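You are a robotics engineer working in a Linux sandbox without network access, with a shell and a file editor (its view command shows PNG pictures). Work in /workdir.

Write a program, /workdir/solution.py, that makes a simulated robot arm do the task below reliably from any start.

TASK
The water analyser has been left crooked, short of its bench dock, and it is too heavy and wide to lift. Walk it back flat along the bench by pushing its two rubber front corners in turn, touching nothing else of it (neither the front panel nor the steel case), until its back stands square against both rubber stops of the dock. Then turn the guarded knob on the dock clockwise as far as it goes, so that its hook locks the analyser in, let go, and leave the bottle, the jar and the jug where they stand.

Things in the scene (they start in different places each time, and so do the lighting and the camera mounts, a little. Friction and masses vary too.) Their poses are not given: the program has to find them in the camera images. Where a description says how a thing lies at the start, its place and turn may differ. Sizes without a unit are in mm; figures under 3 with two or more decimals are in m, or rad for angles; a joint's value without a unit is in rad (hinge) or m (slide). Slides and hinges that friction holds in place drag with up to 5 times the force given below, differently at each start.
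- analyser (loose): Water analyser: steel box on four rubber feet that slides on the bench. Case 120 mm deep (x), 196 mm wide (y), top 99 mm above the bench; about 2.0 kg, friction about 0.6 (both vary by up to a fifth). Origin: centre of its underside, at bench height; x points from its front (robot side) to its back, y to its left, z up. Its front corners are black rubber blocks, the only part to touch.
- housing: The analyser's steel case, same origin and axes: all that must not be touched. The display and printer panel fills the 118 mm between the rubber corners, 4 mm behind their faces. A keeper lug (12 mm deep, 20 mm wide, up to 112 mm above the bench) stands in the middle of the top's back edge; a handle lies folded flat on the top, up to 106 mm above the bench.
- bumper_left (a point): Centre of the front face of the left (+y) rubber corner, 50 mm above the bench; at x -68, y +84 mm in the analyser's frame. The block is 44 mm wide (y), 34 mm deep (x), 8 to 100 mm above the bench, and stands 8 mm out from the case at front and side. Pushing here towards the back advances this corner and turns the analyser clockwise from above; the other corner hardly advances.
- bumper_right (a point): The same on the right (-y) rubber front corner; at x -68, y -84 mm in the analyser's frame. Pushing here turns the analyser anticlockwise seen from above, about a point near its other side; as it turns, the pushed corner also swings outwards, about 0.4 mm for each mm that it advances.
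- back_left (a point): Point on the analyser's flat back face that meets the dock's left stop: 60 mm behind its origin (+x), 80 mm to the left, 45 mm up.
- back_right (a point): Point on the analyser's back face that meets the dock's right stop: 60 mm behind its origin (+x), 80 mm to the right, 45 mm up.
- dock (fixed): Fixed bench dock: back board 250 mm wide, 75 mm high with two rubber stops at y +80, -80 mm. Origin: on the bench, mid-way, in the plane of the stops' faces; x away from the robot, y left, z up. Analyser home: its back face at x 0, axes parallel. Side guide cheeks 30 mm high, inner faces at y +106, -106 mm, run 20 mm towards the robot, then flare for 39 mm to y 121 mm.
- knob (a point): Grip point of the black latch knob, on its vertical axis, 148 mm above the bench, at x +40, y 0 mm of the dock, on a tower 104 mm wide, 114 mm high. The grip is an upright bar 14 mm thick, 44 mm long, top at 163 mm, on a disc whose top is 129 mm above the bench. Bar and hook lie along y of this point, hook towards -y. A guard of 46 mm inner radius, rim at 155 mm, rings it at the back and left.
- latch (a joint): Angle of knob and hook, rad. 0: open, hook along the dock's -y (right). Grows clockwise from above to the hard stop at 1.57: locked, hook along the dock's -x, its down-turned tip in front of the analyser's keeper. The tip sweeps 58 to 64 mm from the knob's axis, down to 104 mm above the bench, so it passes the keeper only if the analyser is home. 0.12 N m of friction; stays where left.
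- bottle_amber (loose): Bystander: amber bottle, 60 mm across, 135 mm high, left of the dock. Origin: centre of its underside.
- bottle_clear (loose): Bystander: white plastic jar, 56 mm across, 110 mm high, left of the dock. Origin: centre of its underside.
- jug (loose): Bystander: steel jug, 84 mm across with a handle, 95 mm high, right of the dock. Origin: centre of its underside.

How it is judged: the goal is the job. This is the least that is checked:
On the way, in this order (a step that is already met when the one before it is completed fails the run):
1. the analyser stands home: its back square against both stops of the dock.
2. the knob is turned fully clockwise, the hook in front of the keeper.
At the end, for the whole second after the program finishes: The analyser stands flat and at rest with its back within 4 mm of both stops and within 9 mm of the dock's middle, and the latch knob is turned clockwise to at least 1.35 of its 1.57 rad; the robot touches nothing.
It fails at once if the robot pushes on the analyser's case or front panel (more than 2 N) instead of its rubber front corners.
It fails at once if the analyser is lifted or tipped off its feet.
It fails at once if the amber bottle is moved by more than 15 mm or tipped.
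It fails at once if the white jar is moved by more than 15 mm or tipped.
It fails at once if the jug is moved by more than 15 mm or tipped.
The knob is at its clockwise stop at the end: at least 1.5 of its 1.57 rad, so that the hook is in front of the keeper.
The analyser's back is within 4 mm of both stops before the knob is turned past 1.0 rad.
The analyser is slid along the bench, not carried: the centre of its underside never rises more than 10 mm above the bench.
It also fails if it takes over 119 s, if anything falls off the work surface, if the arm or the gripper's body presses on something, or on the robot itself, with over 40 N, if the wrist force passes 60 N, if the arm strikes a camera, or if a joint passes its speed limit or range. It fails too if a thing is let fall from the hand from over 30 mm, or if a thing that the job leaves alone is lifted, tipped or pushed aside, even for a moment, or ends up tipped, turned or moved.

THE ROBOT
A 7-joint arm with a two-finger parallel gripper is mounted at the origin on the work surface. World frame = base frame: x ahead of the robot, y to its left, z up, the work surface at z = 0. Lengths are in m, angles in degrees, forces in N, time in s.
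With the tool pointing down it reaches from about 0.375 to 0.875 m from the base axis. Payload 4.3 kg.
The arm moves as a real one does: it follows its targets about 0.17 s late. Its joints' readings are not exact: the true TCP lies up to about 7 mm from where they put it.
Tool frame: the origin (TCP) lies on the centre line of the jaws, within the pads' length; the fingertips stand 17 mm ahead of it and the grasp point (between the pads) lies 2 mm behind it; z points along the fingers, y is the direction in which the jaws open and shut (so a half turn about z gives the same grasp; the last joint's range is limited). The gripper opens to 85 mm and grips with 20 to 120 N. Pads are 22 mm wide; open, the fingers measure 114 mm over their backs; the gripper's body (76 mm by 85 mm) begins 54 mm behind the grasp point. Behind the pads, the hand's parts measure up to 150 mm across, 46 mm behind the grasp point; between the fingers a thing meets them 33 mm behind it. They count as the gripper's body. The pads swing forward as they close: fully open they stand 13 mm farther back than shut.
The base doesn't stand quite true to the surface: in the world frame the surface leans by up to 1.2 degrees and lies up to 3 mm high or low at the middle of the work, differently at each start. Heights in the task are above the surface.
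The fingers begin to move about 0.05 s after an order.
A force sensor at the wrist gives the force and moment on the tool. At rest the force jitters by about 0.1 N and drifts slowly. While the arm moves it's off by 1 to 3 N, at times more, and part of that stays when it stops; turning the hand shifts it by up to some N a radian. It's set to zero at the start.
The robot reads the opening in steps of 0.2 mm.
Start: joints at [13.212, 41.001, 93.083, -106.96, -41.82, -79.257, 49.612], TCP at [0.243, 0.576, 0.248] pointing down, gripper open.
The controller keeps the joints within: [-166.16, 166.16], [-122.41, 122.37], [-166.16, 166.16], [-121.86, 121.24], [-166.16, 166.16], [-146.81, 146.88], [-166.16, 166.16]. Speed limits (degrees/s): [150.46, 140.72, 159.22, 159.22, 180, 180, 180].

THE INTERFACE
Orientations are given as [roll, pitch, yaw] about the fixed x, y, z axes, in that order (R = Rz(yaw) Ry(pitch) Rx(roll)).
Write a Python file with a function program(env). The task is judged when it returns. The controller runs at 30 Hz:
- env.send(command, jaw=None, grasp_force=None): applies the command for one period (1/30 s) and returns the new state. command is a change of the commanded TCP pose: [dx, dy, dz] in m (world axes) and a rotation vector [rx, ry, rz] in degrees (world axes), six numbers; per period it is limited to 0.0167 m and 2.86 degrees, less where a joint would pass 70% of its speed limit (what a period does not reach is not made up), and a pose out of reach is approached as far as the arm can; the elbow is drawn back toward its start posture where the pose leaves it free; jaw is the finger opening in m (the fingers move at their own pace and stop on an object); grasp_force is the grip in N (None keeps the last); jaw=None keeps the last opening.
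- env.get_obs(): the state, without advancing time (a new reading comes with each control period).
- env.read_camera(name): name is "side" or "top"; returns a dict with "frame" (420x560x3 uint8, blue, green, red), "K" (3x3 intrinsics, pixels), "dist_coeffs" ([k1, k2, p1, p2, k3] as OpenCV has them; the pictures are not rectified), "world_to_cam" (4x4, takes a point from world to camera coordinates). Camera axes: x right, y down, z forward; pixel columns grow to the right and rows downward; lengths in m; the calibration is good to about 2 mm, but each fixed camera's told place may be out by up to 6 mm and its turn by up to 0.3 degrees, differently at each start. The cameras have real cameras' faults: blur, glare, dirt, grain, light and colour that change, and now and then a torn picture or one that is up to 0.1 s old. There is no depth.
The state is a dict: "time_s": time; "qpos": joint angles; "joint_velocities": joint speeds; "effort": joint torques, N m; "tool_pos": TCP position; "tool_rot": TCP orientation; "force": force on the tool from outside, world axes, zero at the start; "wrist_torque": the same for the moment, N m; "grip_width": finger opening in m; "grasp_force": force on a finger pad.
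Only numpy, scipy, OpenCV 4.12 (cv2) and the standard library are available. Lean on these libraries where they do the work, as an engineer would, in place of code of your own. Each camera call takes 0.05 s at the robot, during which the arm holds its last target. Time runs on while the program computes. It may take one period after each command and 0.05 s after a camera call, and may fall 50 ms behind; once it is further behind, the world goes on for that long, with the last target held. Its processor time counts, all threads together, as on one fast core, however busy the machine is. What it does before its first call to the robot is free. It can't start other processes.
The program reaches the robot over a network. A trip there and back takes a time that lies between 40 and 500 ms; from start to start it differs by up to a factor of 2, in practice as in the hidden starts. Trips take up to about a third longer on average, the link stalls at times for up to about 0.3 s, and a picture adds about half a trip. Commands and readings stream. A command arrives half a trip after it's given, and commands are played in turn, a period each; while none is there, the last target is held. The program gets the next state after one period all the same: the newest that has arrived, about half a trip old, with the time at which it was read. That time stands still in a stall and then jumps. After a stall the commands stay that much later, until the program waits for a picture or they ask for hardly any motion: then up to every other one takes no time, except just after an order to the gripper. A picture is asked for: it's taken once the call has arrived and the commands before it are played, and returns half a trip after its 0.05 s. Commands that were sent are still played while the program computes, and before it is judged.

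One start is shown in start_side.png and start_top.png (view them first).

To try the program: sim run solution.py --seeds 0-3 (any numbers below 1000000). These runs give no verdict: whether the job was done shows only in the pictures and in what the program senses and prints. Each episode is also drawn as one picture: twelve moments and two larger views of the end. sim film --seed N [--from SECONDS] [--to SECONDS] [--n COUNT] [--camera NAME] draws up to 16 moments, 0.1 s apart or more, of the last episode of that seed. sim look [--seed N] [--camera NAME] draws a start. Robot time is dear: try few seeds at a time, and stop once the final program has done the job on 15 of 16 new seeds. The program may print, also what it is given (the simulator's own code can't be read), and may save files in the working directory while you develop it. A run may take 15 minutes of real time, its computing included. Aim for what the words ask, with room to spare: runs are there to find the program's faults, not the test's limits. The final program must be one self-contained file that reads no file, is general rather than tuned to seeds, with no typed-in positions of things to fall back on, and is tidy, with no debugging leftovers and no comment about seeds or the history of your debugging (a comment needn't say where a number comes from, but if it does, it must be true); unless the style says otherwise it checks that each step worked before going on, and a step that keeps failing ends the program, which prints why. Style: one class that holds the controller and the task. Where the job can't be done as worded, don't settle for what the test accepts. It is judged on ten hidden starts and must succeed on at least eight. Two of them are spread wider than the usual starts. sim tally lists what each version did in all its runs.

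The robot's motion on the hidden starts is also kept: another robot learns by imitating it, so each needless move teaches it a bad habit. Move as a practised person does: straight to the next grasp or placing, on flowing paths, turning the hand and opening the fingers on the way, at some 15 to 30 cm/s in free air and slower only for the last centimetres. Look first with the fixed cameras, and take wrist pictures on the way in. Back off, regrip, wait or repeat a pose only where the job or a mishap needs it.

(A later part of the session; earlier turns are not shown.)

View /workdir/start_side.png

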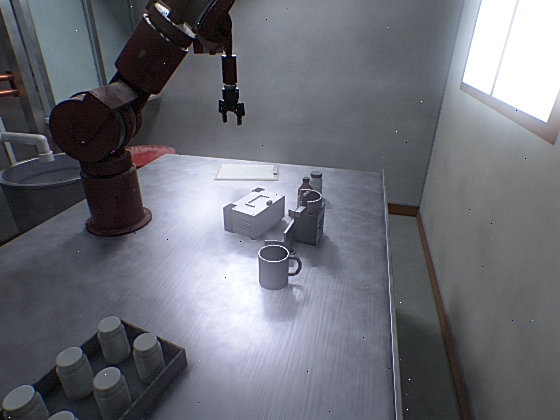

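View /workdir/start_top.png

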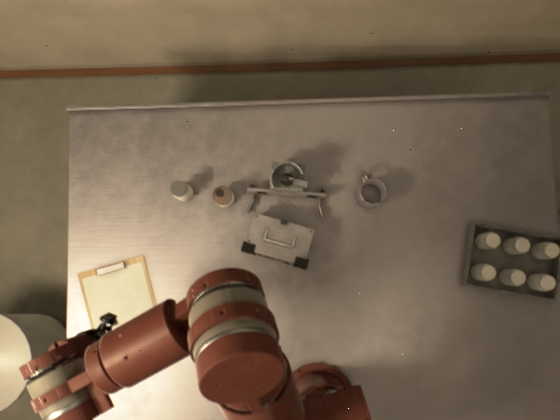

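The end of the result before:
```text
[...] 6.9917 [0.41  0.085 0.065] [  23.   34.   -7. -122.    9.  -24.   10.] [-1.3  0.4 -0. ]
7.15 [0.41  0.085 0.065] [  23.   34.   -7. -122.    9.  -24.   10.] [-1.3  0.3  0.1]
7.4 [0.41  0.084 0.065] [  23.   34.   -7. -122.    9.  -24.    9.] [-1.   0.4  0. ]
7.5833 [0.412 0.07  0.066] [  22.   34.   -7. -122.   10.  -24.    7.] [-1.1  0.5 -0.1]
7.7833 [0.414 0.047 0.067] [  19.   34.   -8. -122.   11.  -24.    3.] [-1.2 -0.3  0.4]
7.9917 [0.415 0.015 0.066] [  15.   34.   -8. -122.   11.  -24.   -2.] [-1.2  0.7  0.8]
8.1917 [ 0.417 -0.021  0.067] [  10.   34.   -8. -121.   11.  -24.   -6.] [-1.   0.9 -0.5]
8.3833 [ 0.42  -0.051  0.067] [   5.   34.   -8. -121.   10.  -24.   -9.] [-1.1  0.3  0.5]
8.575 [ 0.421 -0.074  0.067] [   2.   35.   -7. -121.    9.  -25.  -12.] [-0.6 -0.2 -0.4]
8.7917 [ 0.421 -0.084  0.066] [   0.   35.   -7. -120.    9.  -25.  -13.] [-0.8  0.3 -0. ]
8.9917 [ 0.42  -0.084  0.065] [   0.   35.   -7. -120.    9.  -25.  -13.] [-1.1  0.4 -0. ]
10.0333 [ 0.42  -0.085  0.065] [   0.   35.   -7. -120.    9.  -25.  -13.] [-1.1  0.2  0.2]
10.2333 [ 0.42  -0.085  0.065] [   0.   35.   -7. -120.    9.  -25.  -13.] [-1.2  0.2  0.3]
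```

```bash
cd /workdir; cat > kin.py <<'E'
import pickle,numpy as np
from scipy.optimize import least_squares
from scipy.spatial.transform import Rotation as R
def fk(q,p,sg,allp=False):
    q=np.atleast_2d(q);n=len(q);r=R.identity(n);t=np.zeros((n,3));pts=[]
    off=[(0,0,0),(p[0],p[11],p[1]),(p[2],0,0),(p[3],p[12],p[4]),(p[5],0,0),(p[6],p[13],p[7]),(p[8],0,0)]
    for i in range(7):
        t=t+r.apply(off[i]);pts.append(t);r=r*R.from_euler('zy'[i%2],sg[i]*np.radians(q[:,i:i+1])+(p[14+i] if i<6 else 0))
    t=t+r.apply((0,0,p[9]));r=r*R.from_euler('z',p[10])
    return (t,r,pts) if allp else (t,r)
if __name__=='__main__':
    l,_=pickle.load(open('data/probe.pkl','rb'));l=l[::6]
    q=np.array([o['qpos'] for o in l]);P=np.array([o['tool_pos'] for o in l]);Q=R.from_euler('xyz',[o['tool_rot'] for o in l],degrees=True)
    import itertools;res=[]
    for s in itertools.product((1,-1),repeat=3):
      sg=(1,1,s[0],-1,s[1],-1,s[2])
      for y in (3,):
        def f(p):
            t,r=fk(q,p,sg);return np.r_[(t-P).ravel(),.3*(r*Q.inv()).as_rotvec().ravel()]
        o=least_squares(f,[0,.3,0,0,.5,0,0,.5,0,.3,y]+[0]*9);res.append((o.cost,sg,o.x.round(4)))
    res.sort(key=lambda a:a[0]);np.set_printoptions(suppress=True);print(res[0]);pickle.dump(res[0],open('data/kin.pkl','wb'))
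E
python3 kin.py
```

```text
(np.float64(1.3232224782493838e-18), (1, 1, 1, -1, 1, -1, 1), array([ 0.    ,  0.3646, -0.    , -0.    ,  0.4921, -0.    ,  0.    ,
        0.3913, -0.    ,  0.3559,  3.1415,  0.1105, -0.09  , -0.0692,
       -0.    , -0.    ,  0.    ,  0.    ,  0.    , -0.    ]))
```

```bash
cd /workdir; cat > vis.py <<'E'
import cv2,numpy as np,pickle,time
from scipy import ndimage,optimize
# all mm
PLANE=100.; X0,Y0=280.,-400.; NX,NY=640,800
def rot(a): c,s=np.cos(a),np.sin(a); return np.array([[c,-s],[s,c]])
def place(pose,p): return pose[:2]+np.asarray(p,float)@rot(pose[2]).T
def outline(pts,z,signed,w=1.,mirror=False):
    out=[]
    for a,b in zip(np.array(pts[:-1],float),np.array(pts[1:],float)):
        L=np.linalg.norm(b-a);n=max(1,round(L/4));d=(b-a)/L
        for t in (np.arange(n)+.5)/n: out.append([*(a+t*(b-a)),z,-d[1],d[0],signed,w])
    out=np.array(out)
    return np.vstack([out,out*[1,-1,1,1,-1,1,1]]) if mirror else out
def arc(r,a,b): t=np.radians(np.linspace(a,b,30)); return np.c_[40+r*np.cos(t),r*np.sin(t)]
ANA=np.vstack([
 outline([(-68,62),(-68,106),(-34,106),(-34,62),(-60,62)],100,1,1.5,True),
 outline([(58,-10),(48,-10),(48,10),(58,10)],112,1),
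 outline([(-32,98),(60,98),(60,12)],99,0,.6,True),
 outline([(-60,60),(-60,0)],99,1,.6,True),
 outline([(22,42),(-10,42),(-10,0)],104,1,.5,True)*[1,1,1,-1,-1,1,1],
 outline([(22,50),(-18,50),(-18,0)],104,1,.5,True)])
DOCK=np.vstack([
 outline([(0,94),(6,94),(6,66),(0,66)],68,1,2,True),
 outline([(0,66),(0,94)],30,1,1,True),
 outline(arc(46,135,-70),155,1),
 outline([(16,54),(16,125),(6,125)],75,1,.7,True)*[1,1,1,1,1,1,1],
 outline([(0,106),(-20,106),(-59,121)],30,0,.5,True),
 outline([(0,112),(-20,112),(-57,126)],30,0,.5,True),
 outline([(66,52),(92,52),(92,26)],114,0,.7,True)])
def view(c,frame=None):
    T=np.array(c['world_to_cam']);R=T[:3,:3];t=T[:3,3]*1000
    H=np.c_[R[:,1],R[:,0],R@[X0,Y0,PLANE]+t]
    m=cv2.initUndistortRectifyMap(np.array(c['K']),np.array(c['dist_coeffs']),np.linalg.inv(H),np.eye(3),(NY,NX),cv2.CV_32FC1)
    f=cv2.remap((c['frame'] if frame is None else frame).astype(np.float32),*m,cv2.INTER_CUBIC)
    L=np.log(np.maximum(cv2.cvtColor(f,cv2.COLOR_BGR2GRAY),0)+10)
    return dict(L=cv2.GaussianBlur(L,(0,0),1.2),eye=-R.T@t,rgb=f)
def pix(v,p,z):
    e=v['eye'];return e[:2]+(p-e[:2])*((e[2]-PLANE)/(e[2]-z))[...,None]-[X0,Y0]
def contrast(v,M,pose):
    p=pix(v,place(pose,M[:,:2]),M[:,2]);n=2*M[:,3:5]@rot(pose[2]).T
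    d=ndimage.map_coordinates(v['L'],(p+n).T,order=1,mode='nearest')-ndimage.map_coordinates(v['L'],(p-n).T,order=1,mode='nearest')
    d=np.where(M[:,5]>0,d,abs(d))
    return np.arcsinh(d/.1)
def score(v,M,pose): return contrast(v,M,pose)@M[:,6]/M[:,6].sum()
def refine(v,M,pose):
    S=np.array([1,1,.01])
    r=optimize.minimize(lambda x:-score(v,M,pose+x*S),np.zeros(3),method='Nelder-Mead',options=dict(initial_simplex=np.vstack([-np.ones(3),2*np.eye(3)]),xatol=.1,fatol=1e-3))
    return pose+r.x*S,-r.fun
def search(v,M):
    k=4;L=cv2.GaussianBlur(v['L'],(0,0),1.5)
    g=[cv2.Sobel(L,-1,*d,scale=.5)[::k,::k] for d in((0,1),(1,0))];mag=np.hypot(*g)+1e-6
    G=np.dstack(g)*(np.tanh(mag/.15)/mag)[...,None]
    S=M[M[:,5]>0];mid=np.array([X0+NX/2,Y0+NY/2]);best=[];h=40
    G=cv2.copyMakeBorder(G,h//2,h//2,0,0,cv2.BORDER_CONSTANT)
    for a in np.radians(np.arange(-45,46,3)):
        p=np.rint((pix(v,place(np.r_[mid,a],S[:,:2]),S[:,2])-[NX/2,NY/2])/k).astype(int)+h
        T=np.zeros((2*h+1,2*h+1,2),np.float32);np.add.at(T,tuple(p.T),S[:,3:5]@rot(a).T*S[:,6:])
        _,s,_,(j,i)=cv2.minMaxLoc(cv2.matchTemplate(G,T,cv2.TM_CCORR))
        best.append((s,X0+(i+h//2)*k,Y0+(j+h)*k,a))
    best.sort(reverse=True)
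    return max((refine(v,M,np.array(b[1:])) for b in best[:3]),key=lambda r:r[1])
def canon(v,pose,z,res=.4,hx=110,hy=150):
    X,Y=np.meshgrid(np.arange(hx,-hx,-res),np.arange(hy,-hy,-res),indexing='ij')
    p=pix(v,place(pose,np.stack([X,Y],-1)),0*X+z).astype(np.float32)
    im=cv2.remap(v['rgb'],p[...,1],p[...,0],cv2.INTER_LINEAR);return im/np.median(im,(0,1))*130
def draw(v,items):
    im=v['rgb']/np.median(v['rgb'])*130;im=cv2.resize(im,None,fx=2,fy=2)
    for M,pose in items:
        for p in pix(v,place(pose,M[:,:2]),M[:,2]): cv2.circle(im,(int(p[1]*2+1),int(p[0]*2+1)),1,(0,255,0),-1)
    c=(items[-1][1][:2]-[X0,Y0]).astype(int)*2
    return cv2.resize(im[c[0]-500:c[0]+260,c[1]-380:c[1]+380][::-1,::-1],(480,480),interpolation=cv2.INTER_AREA)
if __name__=='__main__':
    ims=[];A=[];D=[]
    for s in range(14):
        d=pickle.load(open(f'data/s{s}.pkl','rb'));r=[]
        for c in d['top']:
            t=time.process_time();v=view(c);a,sa=search(v,ANA);k,sk=search(v,DOCK);t=time.process_time()-t
            r.append([*a[:2],np.degrees(a[2]),sa,*k[:2],np.degrees(k[2]),sk,*((a[:2]-k[:2])@rot(k[2])),np.degrees(a[2]-k[2])])
            A.append(canon(v,a,100));D.append([canon(v,k,z) for z in(30,72,114,155,163)])
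        np.set_printoptions(suppress=True,linewidth=200);print(s,np.mean(r,0).round(1),np.ptp(r,axis=0).round(1)[:7],round(t,2))
        ims.append(draw(v,[(ANA,a),(DOCK,k)]))
    cv2.imwrite('pics/f.png',np.vstack([np.hstack(ims[i:i+4]) for i in(0,4,8)]).clip(0,255).astype(np.uint8))
    m=[np.mean(A,0),*np.mean(D,0)]
    for i in m:
        i[:]=(i-130)*1.5+130;i[25::50,25::50]=(0,0,255);i[26::50,25::50]=(0,0,255);i[275,::5]=(0,255,0);i[::5,375]=(0,255,0)
    cv2.imwrite('pics/m.png',np.vstack([np.hstack(m[i:i+2]) for i in(0,2,4)]).clip(0,255).astype(np.uint8))
E
python3 vis.py
```

View /workdir/pics/f.png

View /workdir/pics/m.png

```text
0 [ 504.8  -20.3   -0.3    1.5  621.9  -47.8   -8.8    1.5 -119.9    9.2    8.6] [0.  0.1 0.  0.  0.  0.  0. ] 0.18
1 [ 533.4   29.3    4.6    1.2  665.8   49.1    7.2    1.5 -133.8   -2.9   -2.6] [0.  0.  0.1 0.  0.  0.1 0. ] 0.19
2 [ 531.4   27.3  -21.7    1.5  655.4    7.    -7.4    1.6 -125.6    4.2  -14.3] [0.2 0.1 0.2 0.  0.3 0.1 0.1] 0.18
3 [ 500.9    3.2   -9.9    1.4  642.7    7.9    1.4    1.7 -141.9   -1.2  -11.3] [0.1 0.1 0.1 0.  0.1 0.  0. ] 0.19
4 [ 541.4  125.6  -18.4    1.5  665.7  112.5   -7.6    1.6 -125.    -3.3  -10.8] [0.1 0.1 0.  0.  0.1 0.  0. ] 0.19
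5 [ 523.6   52.5  -19.3    1.3  665.2   45.4   -4.5    1.5 -141.8   -3.9  -14.9] [0.  0.  0.  0.  0.  0.1 0. ] 0.18
6 [ 546.2   34.6   -7.7    1.4  659.8   27.4   -2.3    1.6 -113.8    2.7   -5.5] [0.1 0.2 0.  0.  0.3 0.5 0.2] 0.18
7 [ 518.1  196.3    7.1    1.2  654.3  175.8   -4.2    1.5 -137.4   10.5   11.2] [0.  0.  0.  0.  0.  0.1 0. ] 0.19
8 [ 488.5  -32.5    0.8    1.5  605.2  -20.9    4.7    1.8 -117.2   -2.    -3.9] [0.  0.  0.  0.  0.3 0.1 0.1] 0.19
9 [ 547.4   30.4   19.3    1.3  669.8   30.3    4.5    1.5 -122.     9.7   14.9] [0.3 0.2 0.3 0.  0.6 0.3 0.2] 0.19
10 [ 513.5  -16.2    5.6    1.5  642.3  -22.2   -6.5    1.6 -128.6   -8.6   12.1] [0.1 0.  0.  0.  0.2 1.6 0.4] 0.18
11 [ 501.8   -4.5  -20.3    1.2  639.1  -34.9   -7.9    1.3 -140.2   11.2  -12.5] [0.1 0.  0.  0.  0.1 0.1 0. ] 0.18
12 [ 509.5  146.5  -18.8    1.6  642.8  139.5   -5.8    1.7 -133.3   -6.5  -13. ] [0.1 0.  0.  0.  0.1 0.  0. ] 0.18
13 [ 524.2  150.5  -20.9    1.4  664.3  129.5   -4.4    1.6 -141.3   10.3  -16.5] [0.8 0.1 0.5 0.  0.4 0.4 0.1] 0.18
```

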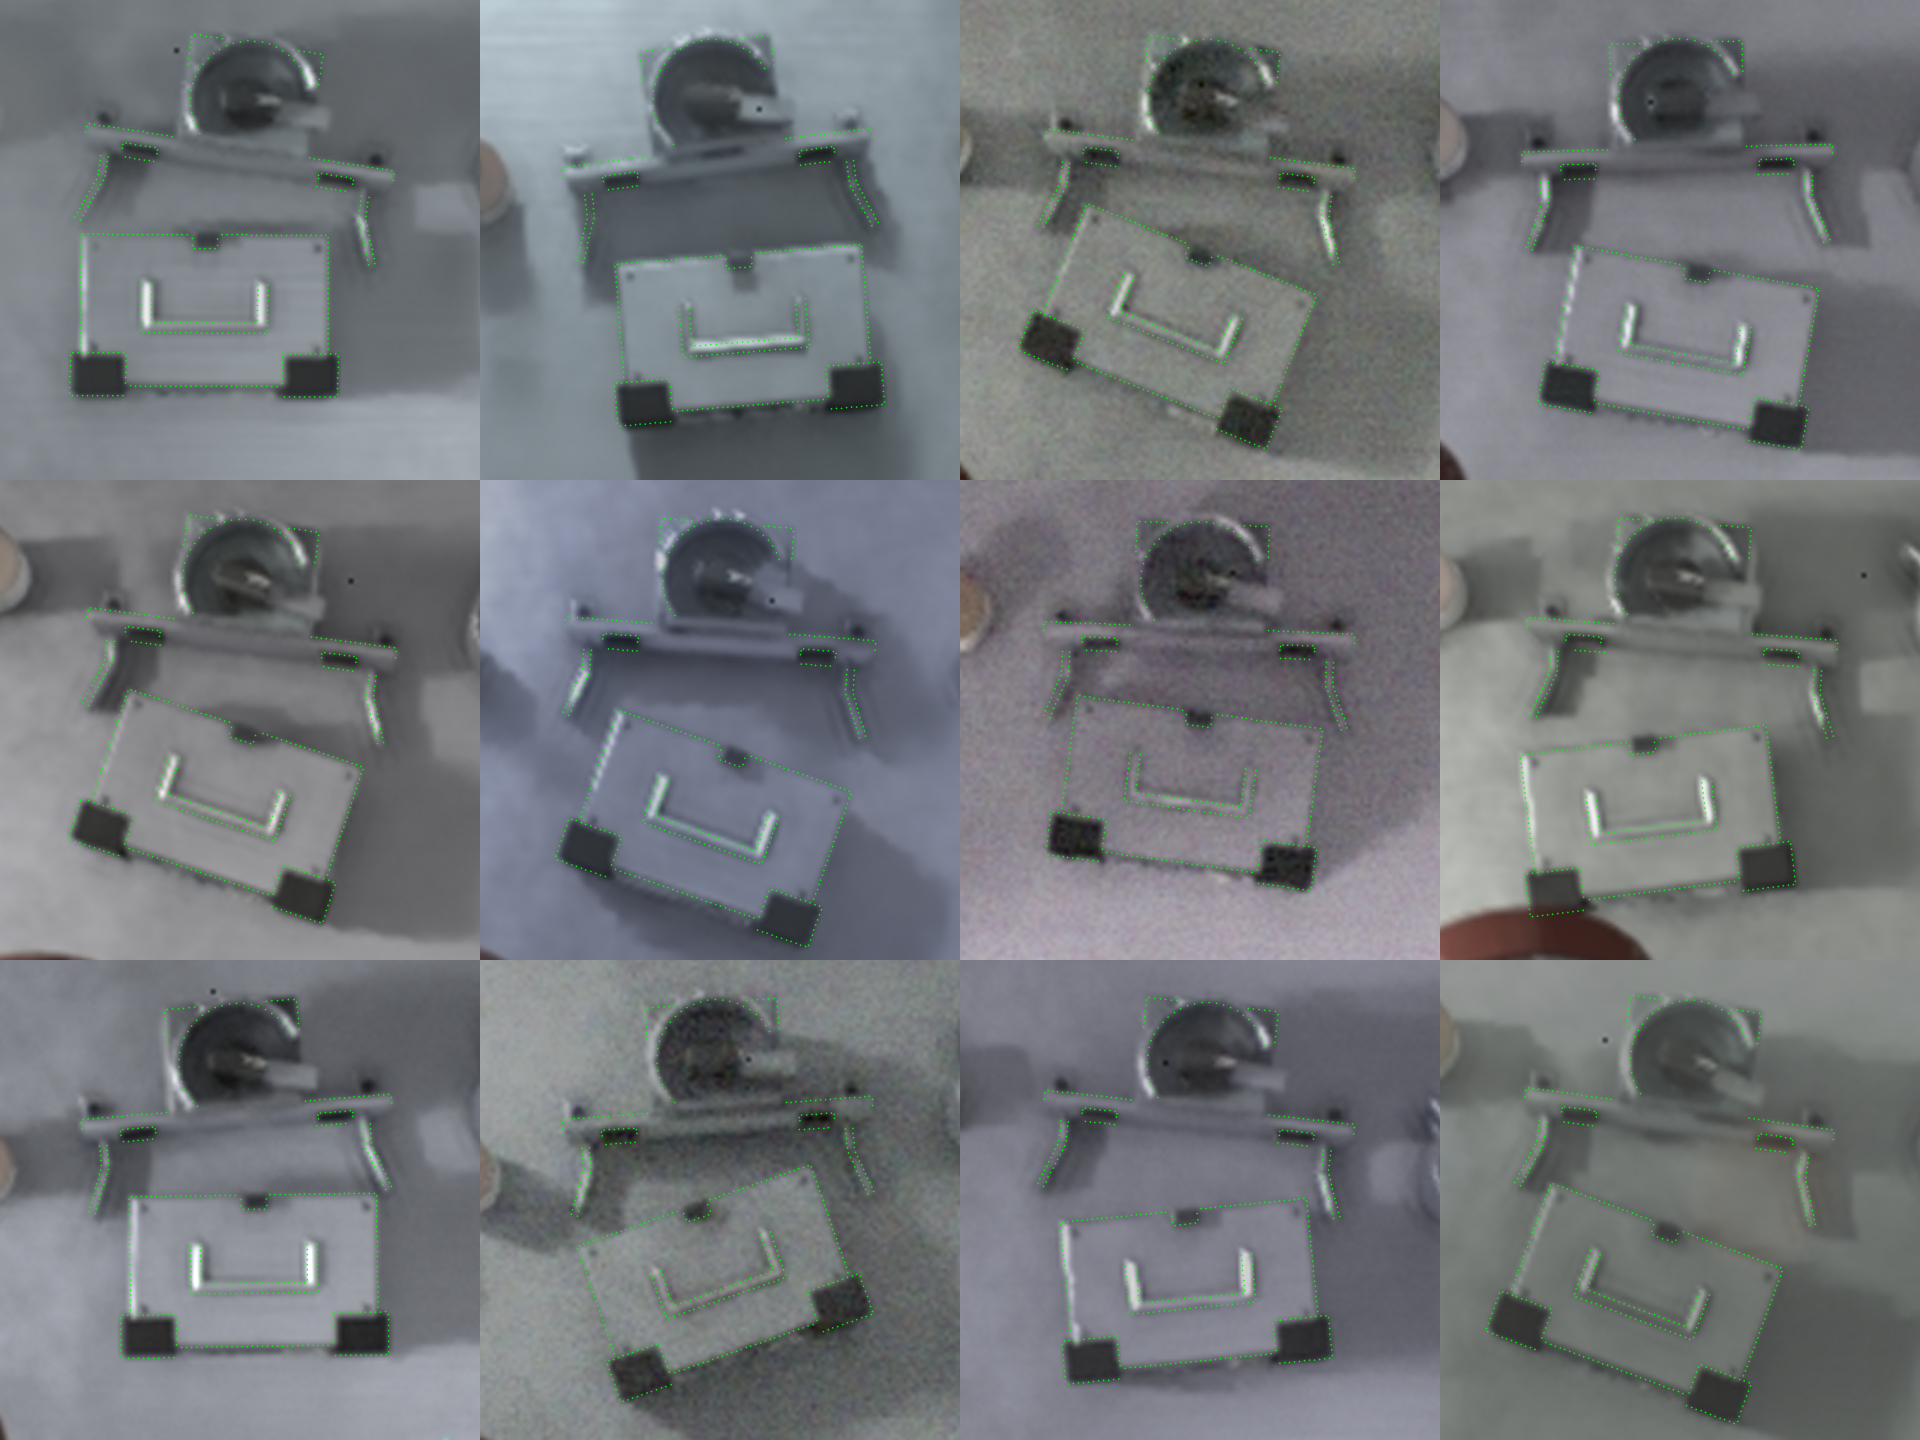

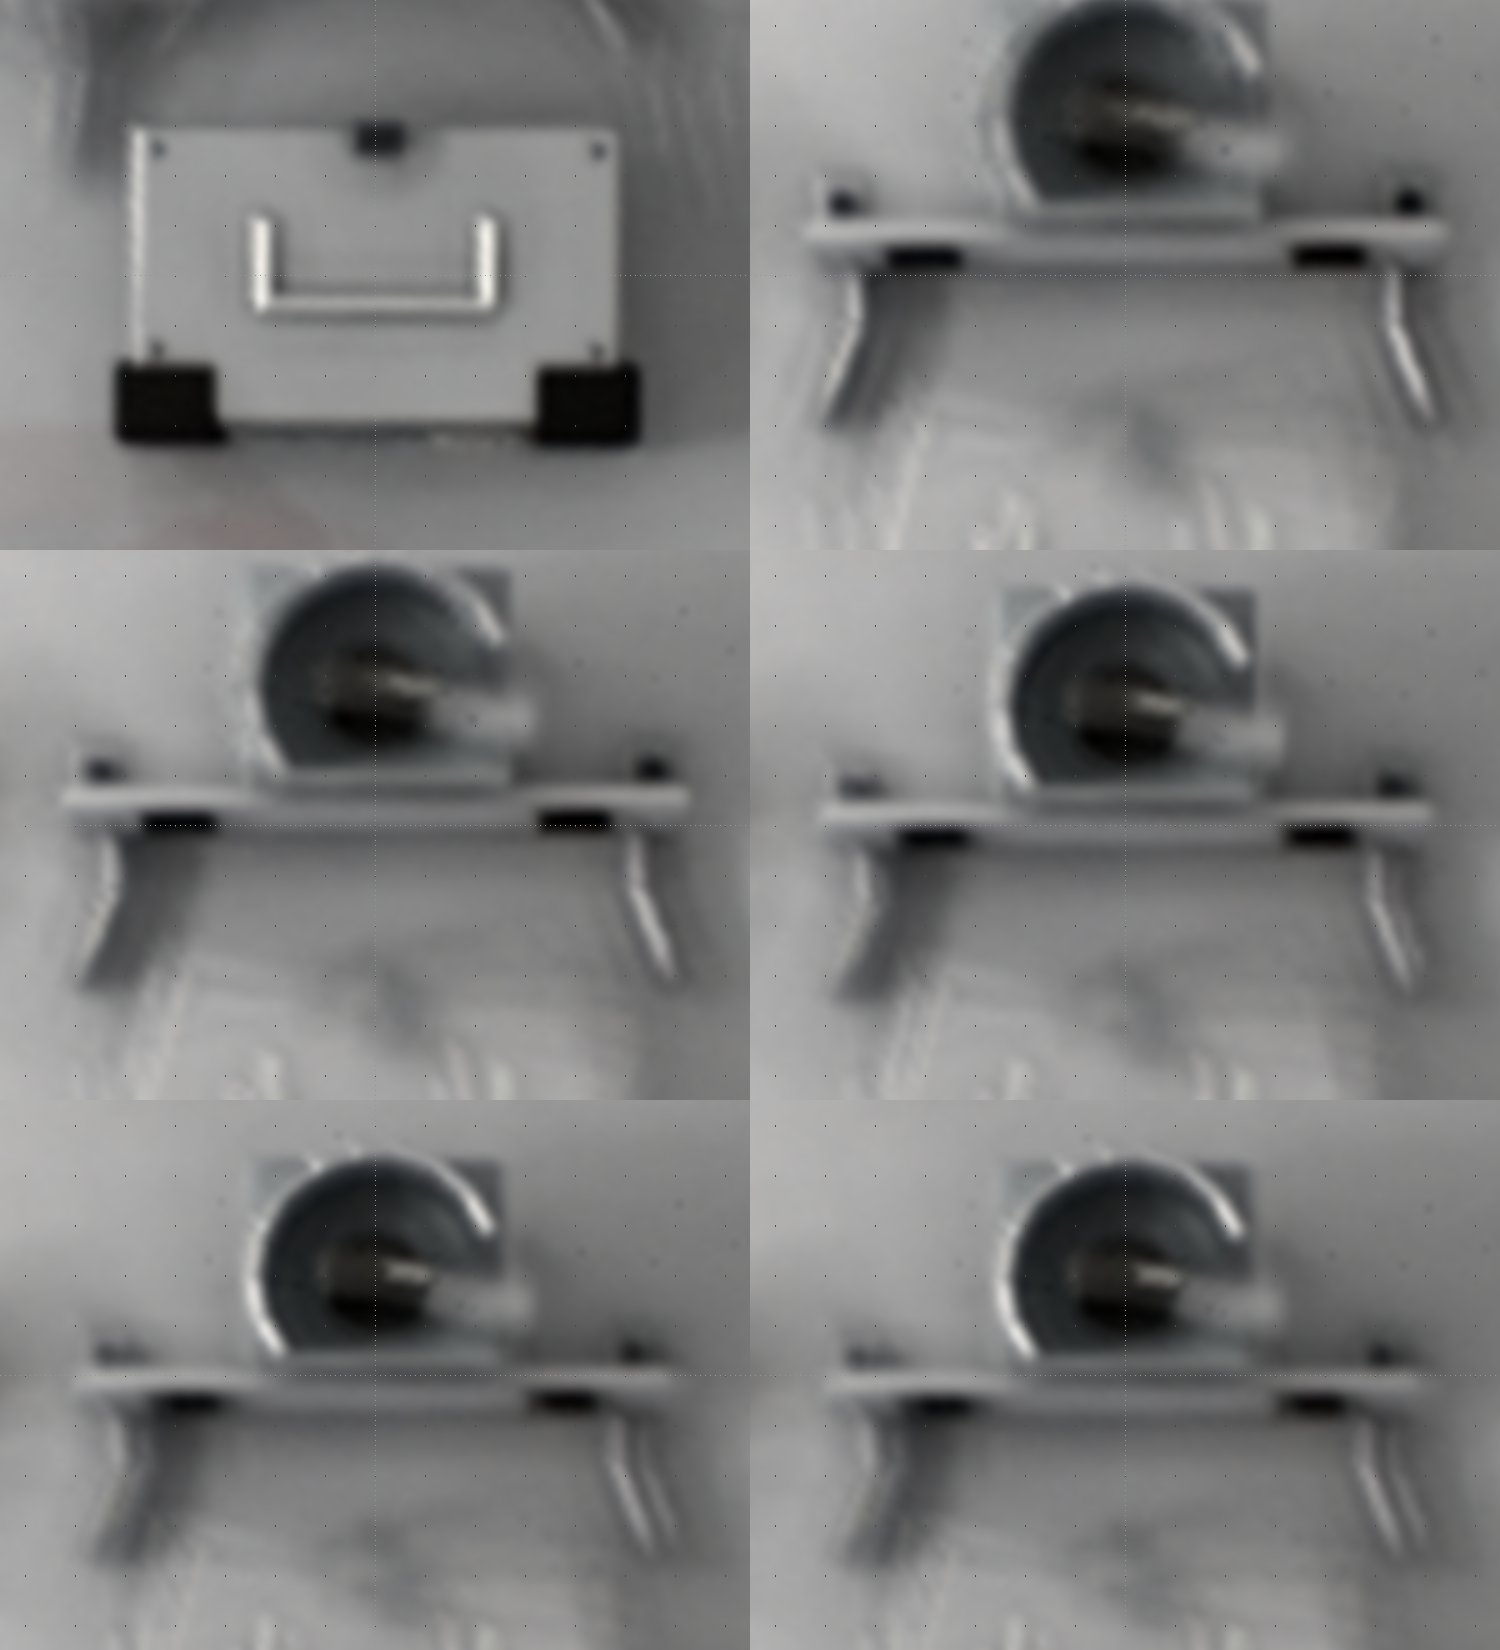

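```bash
cd /workdir; cat > solution.py <<'E'
"""Walk the water analyser into its dock by its rubber corners, then lock the latch.

Lengths are in mm and angles in rad, except at the robot's interface.
A thing's pose is (x, y, yaw). The hand's pose is (x, y, z, yaw, lean) of the
middle of its shut fingertips; lean tips the fingers forward along the yaw.
A side is +1 for left and -1 for right.
"""
import cv2
import numpy as np
from scipy import ndimage, optimize
from scipy.spatial.transform import Rotation

DEG = np.pi / 180
RATE = 30

# Hand
TIP_AHEAD = 17.0
PAD_HALF = 11.0
TIP_TO_WRIST = 373.0
WRIST_REACH = 430.0        # nearer the base than this, the elbow folds to its limit
MAX_LEAN = 12 * DEG

# Analyser and dock, each in its own frame
FRONT, BACK, HALF_WIDTH = -68.0, 60.0, 98.0
PUSH_Y, PUSH_Z = 85.0, 58.0
PIVOT_Y = 90.0             # a push turns the analyser about a point on its other side
CHEEK_X, CHEEK_Y = (-75.0, -62.0, -59.0, -20.0), (160.0, 121.0, 121.0, 106.0)
STOP_Y = 80.0
KNOB = (40.0, 0.0)
KNOB_GRIP_Z, KNOB_CLEAR_Z = 141.0, 185.0
LATCH_STOP = 1.57

# Motion, in mm, mm/s and N
FAST, NEAR, PUSH, CREEP = 280.0, 80.0, 55.0, 6.0
TURN_RATE = 70 * DEG
STAND_OFF = 22.0
SEAT_FORCE = 18.0
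HOME_GAP = 1.5
MAX_PUSHES = 9

# The top picture is resampled to 1 mm a pixel in the plane of the analyser's lid.
MAP_Z = 100.0
MAP_ORIGIN = np.array([280.0, -420.0])
MAP_SIZE = np.array([640, 920])


def rot(angle):
    c, s = np.cos(angle), np.sin(angle)
    return np.array([[c, -s], [s, c]])


def place(pose, points):
    """Points of a thing's frame, in the frame in which its pose is given."""
    return pose[:2] + np.asarray(points, float) @ rot(pose[2]).T


def relative(frame, pose):
    return np.r_[(pose[:2] - frame[:2]) @ rot(frame[2]), pose[2] - frame[2]]


def swung(pose, side, pivot_x, angle):
    """The analyser's pose after a push on one corner has turned it by an angle."""
    pivot = np.array([pivot_x, -side * PIVOT_Y])
    yaw = pose[2] - side * angle
    return np.array([*(place(pose, pivot) - rot(yaw) @ pivot), yaw])


def edges(corners, z, bright=1, weight=1.0, mirror=True):
    """Samples (x, y, z, normal x, normal y, bright, weight) along a polyline.

    bright: 1 if the line's left is the brighter side, -1 if its right, 0 if either.
    """
    corners = np.array(corners, float)
    rows = []
    for a, b in zip(corners, corners[1:]):
        length = np.linalg.norm(b - a)
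        count = max(1, round(length / 4))
        dx, dy = (b - a) / length
        rows += [[*(a + (b - a) * (i + 0.5) / count), z, -dy, dx, bright, weight]
                 for i in range(count)]
    rows = np.array(rows)
    return np.vstack([rows, rows * [1, -1, 1, 1, -1, 1, 1]]) if mirror else rows


ANALYSER_EDGES = np.vstack([
    edges([(-68, 62), (-68, 106), (-34, 106), (-34, 62), (-60, 62)], 100, 1, 1.5),  # corners
    edges([(48, 0), (48, 10), (58, 10)], 112),                                      # keeper
    edges([(-32, 98), (60, 98), (60, 12)], 99, 0, 0.6),                             # lid
    edges([(-60, 60), (-60, 0)], 99, 1, 0.6),                                       # panel
    edges([(22, 41.5), (-8, 41.5), (-8, 0)], 104, -1, 0.5),                         # handle
    edges([(22, 48.5), (-15, 48.5), (-15, 0)], 104, 1, 0.5)])
DOCK_EDGES = np.vstack([
    edges([(0, 95), (6, 95), (6, 65), (0, 65)], 68, 1, 2.0),                        # stops
    edges([(0, 65), (0, 95)], 30),
    edges([KNOB + 46 * rot(a)[:, 0] for a in np.linspace(135, -65, 36) * DEG],      # guard
          155, mirror=False),
    edges([(16, 54), (16, 125), (6, 125)], 75, 1, 0.7),                             # board
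    edges([(0, 106), (-20, 106), (-59, 121)], 30, 0, 0.5),                          # cheeks
    edges([(0, 112), (-20, 112), (-57, 126)], 30, 0, 0.5),
    edges([(66, 52), (92, 52), (92, 26)], 114, 0, 0.7)])                            # tower
HOOK_EDGES = np.vstack([                       # about the knob's axis, x along the hook
    edges([(26, 10), (46, 10)], 124, -1),
    edges([(46, 10), (64, 10), (64, 0)], 124, 0, 0.6)])


class AnalyserDocker:
    """The arm's controller and the task."""

    def __init__(self, env):
        self.env = env
        self.state = env.get_obs()
        self.target_pos = 1000 * np.array(self.state["tool_pos"])
        self.target_rot = Rotation.from_euler("xyz", self.state["tool_rot"], degrees=True)
        self.hand = np.r_[self.fingertips(), self.state["tool_rot"][2] * DEG, 0.0]
        self.jaw, self.grip = 0.0, 60.0
        self.force_zero = np.zeros(3)
        self.shift = np.zeros(2)      # from where the camera sees a thing to where it is felt
        self.map = self.unhidden = self.eye = None
        self.analyser = self.dock = self.latch = None

    # Seeing

    def take_picture(self):
        """Map the top camera's log brightness and mark what the red arm leaves in view."""
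        shot = self.env.read_camera("top")
        self.state = self.env.get_obs()
        to_cam = np.array(shot["world_to_cam"])
        turn, offset = to_cam[:3, :3], 1000 * to_cam[:3, 3]
        plane = np.c_[turn[:, 1], turn[:, 0], turn @ [*MAP_ORIGIN, MAP_Z] + offset]
        lookup = cv2.initUndistortRectifyMap(
            np.array(shot["K"]), np.array(shot["dist_coeffs"]), np.linalg.inv(plane),
            np.eye(3), MAP_SIZE[::-1].tolist(), cv2.CV_32FC1)
        frame = shot["frame"].astype(np.float32) + 10
        grey = cv2.remap(cv2.cvtColor(frame, cv2.COLOR_BGR2GRAY), *lookup, cv2.INTER_CUBIC)
        self.map = cv2.GaussianBlur(np.log(np.maximum(grey, 10)), (0, 0), 1.2)
        soft = cv2.GaussianBlur(frame, (0, 0), 1.0)
        redness = soft[..., 2] / soft[..., 1]
        arm = (redness > 1.3 * np.median(redness)).astype(np.uint8)
        arm = cv2.dilate(cv2.erode(arm, np.ones((3, 3))), np.ones((7, 7)))
        self.unhidden = 1 - cv2.remap(arm, *lookup, cv2.INTER_NEAREST)
        self.eye = -turn.T @ offset

    def on_map(self, model, pose):
        """Map row and column of a model's samples, allowing for their heights."""
        scale = (self.eye[2] - MAP_Z) / (self.eye[2] - model[:, 2:3])
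        return self.eye[:2] + (place(pose, model[:, :2]) - self.eye[:2]) * scale - MAP_ORIGIN

    def match(self, model, pose):
        """Mean contrast across a model's edges."""
        at, across = self.on_map(model, pose), 2 * model[:, 3:5] @ rot(pose[2]).T
        left, right = ndimage.map_coordinates(
            self.map, np.vstack([at + across, at - across]).T, order=1, mode="nearest"
        ).reshape(2, -1)
        step = np.where(model[:, 5] == 0, abs(left - right), model[:, 5] * (left - right))
        return np.arcsinh(step / 0.1) @ model[:, 6] / model[:, 6].sum()

    def fit(self, model, guesses):
        """The best pose near any of the guesses, and its match."""
        seen = ndimage.map_coordinates(self.unhidden, self.on_map(model, guesses[0]).T, order=0)
        if seen.mean() < 0.25:
            return guesses[0], 0.0
        model = model[seen > 0]
        unit = np.array([1, 1, 0.01])
        simplex = np.vstack([-np.ones(3), 2 * np.eye(3)])
        fits = [optimize.minimize(
            lambda p: -self.match(model, p * unit), guess / unit, method="Nelder-Mead",
            options={"initial_simplex": guess / unit + simplex, "xatol": 0.1, "fatol": 1e-3})
            for guess in sorted(guesses, key=lambda g: -self.match(model, g))[:3]]
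        best = min(fits, key=lambda f: f.fun)
        return best.x * unit, -best.fun

    def search(self, model):
        """Find a model anywhere on the map by correlating its edges with the gradient."""
        cell, half = 4, 40
        slope = np.dstack(np.gradient(cv2.GaussianBlur(self.map, (0, 0), 1.5)))[::cell, ::cell]
        size = np.linalg.norm(slope, axis=2, keepdims=True) + 1e-6
        slope = np.pad(slope / size * np.tanh(size / 0.04), ((half, half), (0, 0), (0, 0)))
        found = []
        for yaw in np.arange(-48, 49, 3) * DEG:
            at = self.on_map(model, np.r_[MAP_ORIGIN + MAP_SIZE / 2, yaw]) - MAP_SIZE / 2
            template = np.zeros((2 * half + 1, 2 * half + 1, 2), np.float32)
            np.add.at(template, tuple(np.rint(at / cell).astype(int).T + half),
                      model[:, 3:5] @ rot(yaw).T * model[:, 5:6] * model[:, 6:7])
            _, peak, _, (col, row) = cv2.minMaxLoc(cv2.matchTemplate(slope, template, cv2.TM_CCORR))
            found.append((peak, *(MAP_ORIGIN + [row * cell, (col + half) * cell]), yaw))
        return self.fit(model, [np.array(f[1:]) for f in sorted(found, reverse=True)[:3]])

    def survey(self):
        """Find the analyser, the dock and the latch's angle; two pictures must agree."""
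        earlier = []
        for _ in range(6):
            self.take_picture()
            analyser, analyser_match = self.search(ANALYSER_EDGES)
            dock, dock_match = self.search(DOCK_EDGES)
            if min(analyser_match, dock_match) < 0.7:
                continue
            latch = max(np.arange(0, 0.6, 0.02), key=lambda a: self.match(
                HOOK_EDGES, np.r_[place(dock, KNOB), dock[2] - np.pi / 2 - a]))
            found = np.r_[analyser, dock, latch]
            for other in earlier:
                if np.all(abs(found - other)[:6] < [2.5, 2.5, 1.5 * DEG] * 2):
                    mean = (found + other) / 2
                    self.analyser, self.dock, self.latch = mean[:3], mean[3:6], mean[6]
                    return
            earlier.append(found)
        raise RuntimeError("the analyser and its dock were not found in the top camera")

    def track(self, expected):
        """Find the analyser again, near where a push should have left it."""
        steps = (0, -4, 4, -8, 8, -12, 12)
        guesses = [expected + [x, y, a * 0.008] for x in steps for y in steps for a in steps]
        for _ in range(4):
            self.take_picture()
            pose, match = self.fit(ANALYSER_EDGES, guesses)
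            if match > 0.55:
                self.analyser = pose
                return
        raise RuntimeError("the analyser is not to be seen where the push should have left it")

    # Moving

    def fingertips(self):
        turn = Rotation.from_euler("xyz", self.state["tool_rot"], degrees=True)
        return 1000 * np.array(self.state["tool_pos"]) + turn.apply([0, 0, TIP_AHEAD])

    def force(self):
        return self.state["force"] - self.force_zero

    def step(self, hand):
        """Command a hand pose for one period."""
        turn = Rotation.from_euler("xyz", [np.pi, -hand[4], hand[3]])
        pos = hand[:3] - turn.apply([0, 0, TIP_AHEAD])
        command = np.r_[(pos - self.target_pos) / 1000,
                        (turn * self.target_rot.inv()).as_rotvec(degrees=True)]
        self.state = self.env.send(command, jaw=self.jaw / 1000, grasp_force=self.grip)
        self.hand, self.target_pos, self.target_rot = np.array(hand), pos, turn

    def flow(self, legs):
        """Poses, one a period, along (pose, speed) legs with their corners rounded."""
        poses, times = [self.hand], [0.0]
        for pose, speed in legs:
            change = pose - poses[-1]
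            times.append(times[-1] + max(np.linalg.norm(change[:3]) / speed,
                                         np.linalg.norm(change[3:]) / TURN_RATE, 1e-3))
            poses.append(pose)
        window = np.hanning(13)[1:-1]
        ticks = np.arange(2 - len(window), times[-1] * RATE + len(window)) / RATE
        return np.column_stack([
            np.convolve(np.interp(ticks, times, track), window / window.sum(), "valid")
            for track in np.transpose(poses)])

    def move(self, legs, limit=25.0):
        """Follow legs through free air; False if the hand meets something."""
        for pose in self.flow(legs):
            self.step(pose)
            if np.linalg.norm(self.force()) > limit:
                return False
        return True

    # Walking the analyser

    def at_corner(self, analyser, side, clear=0.0, z=PUSH_Z):
        """The hand's pose square to a rubber corner, leaning as far as the reach allows."""
        tip = place(analyser, [FRONT - PAD_HALF - clear, side * PUSH_Y]) + self.shift
        lean = np.clip((np.linalg.norm(tip) - WRIST_REACH) / TIP_TO_WRIST, 0, MAX_LEAN)
        return np.r_[tip, z, analyser[2], lean]

    def gap(self, side):
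        """How far the analyser's back is from a stop."""
        return -place(relative(self.dock, self.analyser), [BACK, side * STOP_Y])[0]

    @staticmethod
    def swing_to_stop(pose, side, pivot_x):
        """The turn that brings the back corner on the pushed side up to the stops."""
        pivot = place(pose, [pivot_x, -side * PIVOT_Y])
        arm = place(pose, [BACK, side * HALF_WIDTH]) - pivot
        end = np.arcsin(np.clip(-pivot[0] / np.hypot(*arm), -1, 1))
        return max(0.0, end - np.arctan2(arm[0], side * arm[1]))

    def plan(self, side, count):
        """Plan pushes in turn, the last two up to the stops, that pass between the cheeks.

        Returns the plan's cost and its first push: side, pivot, turn, whether it seats.
        """
        start = relative(self.dock, self.analyser)
        free = count - 2

        def faults(choice):
            pose, pushed, out = start, side, []
            for i, pivot_x in enumerate(choice[:count]):
                share = choice[count + i] if i < free else 1.0
                angle = share * self.swing_to_stop(pose, pushed, pivot_x)
                path = [swung(pose, pushed, pivot_x, angle * f) for f in (0.33, 0.67, 1)]
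                corners = np.vstack([place(p, [(BACK, HALF_WIDTH), (BACK, -HALF_WIDTH)])
                                     for p in path])
                room = np.interp(corners[:, 0], CHEEK_X, CHEEK_Y) - abs(corners[:, 1])
                pose, pushed = path[-1], -pushed
                out += [*np.maximum(0, 6 - room) / 2, pivot_x / 35, pose[1] / 6,
                        pose[2] / (15 * DEG), max(0, abs(pose[2]) - 14 * DEG) / DEG]
            return [*out, pose[1] / 3]

        best = optimize.least_squares(
            faults, [1.0] * count + [0.5] * free, x_scale=[30] * count + [0.3] * free,
            bounds=([-55] * count + [0.2] * free, [40] * count + [0.85] * free),
            ftol=1e-2, max_nfev=12)
        pivot_x = best.x[0]
        angle = self.swing_to_stop(start, side, pivot_x) * (best.x[count] if free else 1.0)
        return best.cost + 4 * count, (side, pivot_x, angle, not free)

    def way_in(self, side):
        """Legs from the start round the robot's base and down in front of a corner."""
        above = self.at_corner(self.analyser, side, STAND_OFF + 6, 135.0)
        above[:2] += rot(above[3]) @ [0, 35]
        ends = np.array([self.hand, above])
        ends[:, :2] = np.c_[np.hypot(ends[:, 0], ends[:, 1]), np.arctan2(ends[:, 1], ends[:, 0])]
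        legs = [(np.r_[p[0] * rot(p[1])[:, 0], p[2:]], FAST) for p in np.linspace(*ends, 12)[1:]]
        return legs + [(self.at_corner(self.analyser, side, STAND_OFF + 4), 0.7 * FAST)]

    def backed_off(self):
        return self.hand - np.r_[STAND_OFF * rot(self.hand[3])[:, 0], 0, 0, 0]

    def way_across(self, side):
        """Legs from one corner, clear of the front panel, to the front of the other."""
        return [(self.backed_off(), NEAR), (self.at_corner(self.analyser, side, STAND_OFF), FAST)]

    def push(self, approach, side, pivot_x, angle, seats):
        """Approach a corner and push it along its arc; True if something firm stopped it."""
        start = self.analyser
        lever = PUSH_Y + PIVOT_Y
        brisk = angle - 3 / lever if seats else angle
        stroke = [(a, PUSH) for a in np.linspace(min(0, brisk), brisk, 8)]
        if seats:
            stroke.append((angle + 10 / lever, CREEP))
        legs = [(self.at_corner(swung(start, side, pivot_x, a), side), v) for a, v in stroke]
        arrived = len(self.flow(approach))
        firm = False
        for tick, pose in enumerate(self.flow(approach + legs)):
            self.step(pose)
            if tick >= arrived and -self.force()[:2] @ rot(pose[3])[:, 0] > SEAT_FORCE:
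                firm = True
                break
        reached = min((swung(start, side, pivot_x, a) for a in np.linspace(0, angle, 30)),
                      key=lambda p: np.linalg.norm((self.at_corner(p, side) - self.hand)[:2]))
        self.track(reached)
        ahead = rot(self.analyser[2])[:, 0]
        miss = (self.fingertips()[:2] - self.at_corner(self.analyser, side)[:2]) @ ahead
        self.shift += miss * rot(self.dock[2])[:, 0]
        return firm

    def walk_home(self):
        """Push the corners in turn until the back stands against both stops."""
        sides, approach = (1, -1), self.way_in
        for _ in range(MAX_PUSHES):
            counts = (2, 3, 4) if min(self.gap(1), self.gap(-1)) > 10 else (2,)
            _, push = min(self.plan(side, count) for side in sides for count in counts)
            side = push[0]
            firm = self.push(approach(side), *push)
            if firm and abs(self.gap(side)) < 3.5 and self.gap(-side) - self.gap(side) < HOME_GAP:
                return
            sides, approach = (-side,), self.way_across
        raise RuntimeError(f"the analyser is not home after {MAX_PUSHES} pushes")

    # Locking the latch

    def grasp_knob(self):
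        axis = place(self.dock, KNOB) + self.shift
        yaw = self.dock[2] + np.pi / 2 - self.latch
        back = self.backed_off()
        up = np.r_[back[:2], 140.0, back[3:]]
        over = np.r_[axis, KNOB_CLEAR_Z, yaw, 0]
        crest = (up + over) / 2
        crest[2] = KNOB_CLEAR_Z + 10
        legs = [(back, NEAR), (up, FAST), (crest, FAST), (over, FAST),
                (np.r_[axis, KNOB_GRIP_Z, yaw, 0], PUSH)]
        for pose in self.flow(legs):
            if pose[2] > 125:
                self.jaw = 36.0
            self.step(pose)
        self.jaw = 0.0
        for tick in range(45):
            self.step(self.hand)
            if self.state["grip_width"] > 0.030:
                self.force_zero = np.array(self.state["force"])
                self.torque_zero = self.state["wrist_torque"][2]
            if self.state["grasp_force"] > 0.5 * self.grip:
                break

    def turn_knob(self):
        hand = self.hand.copy()
        while hand[3] > self.dock[2] - 8 * DEG:
            left = hand[3] - self.dock[2]
            hand[3] -= (35 if left > 5 * DEG else 10) * DEG / RATE
            hand[:2] += np.clip(0.3 * self.force()[:2], -10, 10) / RATE
            self.step(hand)
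            if self.state["wrist_torque"][2] - self.torque_zero > 1.1:
                break

    def let_go(self):
        self.jaw = 34.0
        for _ in range(8):
            self.step(self.hand)
        self.move([(self.hand + [0, 0, 30, 0, 0], NEAR), (self.hand + [0, 0, 75, 0, 0], FAST)], 100)

    def run(self):
        try:
            self.survey()
            self.walk_home()
            self.grasp_knob()
            self.turn_knob()
            self.let_go()
        except RuntimeError as why:
            print(f"Stopped: {why}.")


def program(env):
    AnalyserDocker(env).run()
E
cat > tail.py <<'E'

import pickle,time
np.set_printoptions(suppress=True,precision=1,linewidth=200)
class Env:
    def __init__(s,e): s.e=e;s.log=[];s.pics=[];s.d=None;s.phase='';s.ev=[]
    def get_obs(s): return s.e.get_obs()
    def send(s,*a,**k):
        o=s.e.send(*a,**k);s.log.append((o,s.d.hand.copy(),s.d.target_pos.copy(),s.phase));return o
    def read_camera(s,n):
        c=s.e.read_camera(n);s.pics.append([c,s.e.get_obs(),[]]);return c
D3=np.array([1,1,1/DEG])
class Dev(AnalyserDocker):
    def fit(s,m,g):
        r=super().fit(m,g);s.env.pics[-1][2].append((m is ANALYSER_EDGES,g[0],r));s.lm=r[1];s.lg=g[0];return r
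    def survey(s):
        super().survey();print('t',s.state['time_s'],'dock',s.dock*D3,'rel',relative(s.dock,s.analyser)*D3,'latch %.2f'%s.latch)
    def push(s,ap,side,px,ang,seats):
        s.env.phase='push%d'%len(s.env.ev);a=s.analyser;n=len(s.env.log)
        r=super().push(ap,side,px,ang,seats);s.env.ev.append((a,s.analyser,side,px,ang,seats))
        F=np.array([l[0]['force'] for l in s.env.log[n:]]+[s.state['force']])
        print('t%.1f side%+d px%4.0f ang%5.1f seat%d firm%d'%(s.state['time_s'],side,px,ang/DEG,seats,r),'rel',relative(s.dock,s.analyser)*D3,'err',relative(s.lg,s.analyser)*D3,'m%.2f gaps %.1f %.1f'%(s.lm,s.gap(1),s.gap(-1)),'shift',s.shift,'F',s.state['force'],'max%.0f'%np.linalg.norm(F,axis=1).max(),'lag',1000*s.state['tool_pos']-s.target_pos);return r
    def grasp_knob(s,*a):
        s.env.phase='grasp';r=super().grasp_knob(*a);print('t%.1f grasp'%s.state['time_s'],r,s.state['grip_width'],s.force());return r
    def turn_knob(s):
        s.env.phase='turn';r=super().turn_knob();print('t%.1f turned'%s.state['time_s'],r,'yaw-dock %.1f'%(s.state['tool_rot'][2]-s.dock[2]/DEG),'Tz %.2f'%s.state['wrist_torque'][2],s.force(),'axis err',(s.fingertips()[:2]-place(s.dock,KNOB)-s.shift)@rot(s.dock[2]));s.env.phase='rel';return r
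def program(env):
    e=Env(env);d=e.d=Dev(e);d.run()
    for i in range(5): env.send(np.zeros(6))
    side=env.read_camera('side')
    n='data/run_%d.pkl'%int(abs(side['world_to_cam'][0][3])*1e7);print(n)
    pickle.dump(dict(log=e.log,pics=e.pics,ev=e.ev,dock=d.dock,side=side,shift=d.shift,latch=d.latch),open(n,'wb'))
E
cat > go.sh <<'E'
cat solution.py tail.py > dev.py; sim run dev.py --seeds $1 > out.log; grep -v 'data/run' out.log
awk '/^seed [0-9]+:/{s=$2;sub(":","",s)} /data\/run/{system("mv "$1" data/r"s".pkl")}' out.log
E
time sh go.sh 0-1
```

```text
seed 0: stopped at 23.96 s: the force at the wrist passed 60 N (23.96 s, 0.89 s of it while the program computed)
  peaks (forces smoothed over 0.04 s; joint_speed as a share of its limit): {'wrist_N': 61.5, 'joint_speed': 0.67}
  printed:
    t 0.8583 dock [622.  -48.1  -8.8] rel [-120.5    9.4    8.6] latch 0.00
    t5.0 side+1 px  -6 ang 23.8 seat1 firm1 rel [-109.7   10.6    2.3] err [-2.1  1.1  2. ] m1.53 gaps 53.0 46.5 shift [ 2.6 -0.4] F [-4.1  0.9 -2.4] max26 lag [-2.  -0.1  0.8]
    t7.4 side-1 px  30 ang  3.6 seat0 firm0 rel [-99.   10.3   4. ] err [ 5.   0.6 -1.9] m0.97 gaps 44.8 33.6 shift [-3.2  0.5] F [-5.3 -1.3 -1.7] max23 lag [-3.3  3.7 -1.7]
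    t9.9 side+1 px -23 ang 14.5 seat1 firm1 rel [-84.2  10.   -1.8] err [-2.8  4.3  5.2] m1.44 gaps 21.8 26.8 shift [ 3.6 -0.6] F [-7.6  2.9  2.9] max28 lag [-3.6 -2.1 -0.1]
    t12.1 side-1 px  40 ang  1.7 seat0 firm0 rel [-73.6   9.4  -1.5] err [ 8.   0.6 -1.4] m1.01 gaps 11.5 15.8 shift [-3.9  0.6] F [-11.7  -3.4   2.9] max20 lag [-1.2  2.6 -0.4]
    t14.6 side+1 px -54 ang  3.5 seat1 firm1 rel [-69.1   8.8  -2.6] err [-0.7  2.8  2.2] m1.42 gaps 5.6 12.8 shift [-1.2  0.2] F [-4.1  1.8 -3.1] max28 lag [-1.6 -1.4 -0.2]
    t16.9 side-1 px  40 ang  4.2 seat1 firm1 rel [-60.4   7.2   0.8] err [ 3.2  0.9 -0.2] m1.31 gaps 1.4 -0.7 shift [-4.4  0.7] F [-19.3   6.5   6. ] max29 lag [ 0.1  3.3 -0.5]
    t20.3 side+1 px  -0 ang  0.5 seat1 firm1 rel [-60.    7.6   0.3] err [-0.5  0.4  0.1] m1.45 gaps 0.5 -0.4 shift [-2.4  0.4] F [-31.2  -6.3  27.6] max42 lag [-4.7 -1.  -0.4]
seed 1: stopped at 23.74 s: the force at the wrist passed 60 N (23.74 s, 0.79 s of it while the program computed)
  peaks (forces smoothed over 0.04 s; joint_speed as a share of its limit): {'wrist_N': 60.0, 'joint_speed': 0.51}
  printed:
    t 0.95 dock [665.9  49.1   7.2] rel [-134.9   -3.2   -2.6] latch 0.16
    t5.8 side-1 px  -6 ang 13.9 seat0 firm1 rel [-124.8   -3.3    2.7] err [-5.1 -1.1 -4.3] m1.24 gaps 68.7 61.1 shift [7.8 1. ] F [-8.5 -2.8  0.4] max23 lag [-3.1 -0.  -0.4]
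    t8.7 side+1 px  10 ang 10.7 seat0 firm0 rel [-103.3   -1.3   -6.4] err [4.5 1.5 1.6] m1.34 gaps 34.8 52.5 shift [5.  0.6] F [-6.  -4.1  0.3] max10 lag [-0.7  0.1 -0.1]
    t12.1 side-1 px  10 ang 16.9 seat1 firm1 rel [-72.9  -5.8   9.4] err [ 3.5 -3.  -1.1] m1.41 gaps 26.7 0.6 shift [0.1 0. ] F [-33.7  -0.2  14.6] max37 lag [-3.1  1.5  0.9]
    t16.7 side+1 px  24 ang  8.9 seat1 firm1 rel [-61.8  -1.2  -0.9] err [-2.5 -0.4 -1.4] m1.37 gaps 0.5 3.1 shift [4.8 0.6] F [-30.7   0.5  13.2] max45 lag [-3.6 -2.7 -0. ]
    t19.2 side-1 px  -4 ang  1.0 seat1 firm1 rel [-60.9  -1.2   0.4] err [-0.7 -0.   0.3] m1.42 gaps 1.4 0.4 shift [3.5 0.4] F [-12.3 -12.6   0.3] max41 lag [-2.   2.4 -0.1]
    t22.6 grasp None 0.012242999999999999 [  1.5   2.7 -12.6]
    t23.5 turned None yaw-dock 65.4 Tz 1.12 [ 47.7  -5.7 -12.8] axis err [5.4 0.6]
seed 0 drawn, picture: /workdir/pics/film_17_0.png
seed 1 drawn, picture: /workdir/pics/film_17_1.png
2 run

real	0m20.749s
user	0m0.041s
sys	0m0.008s
```

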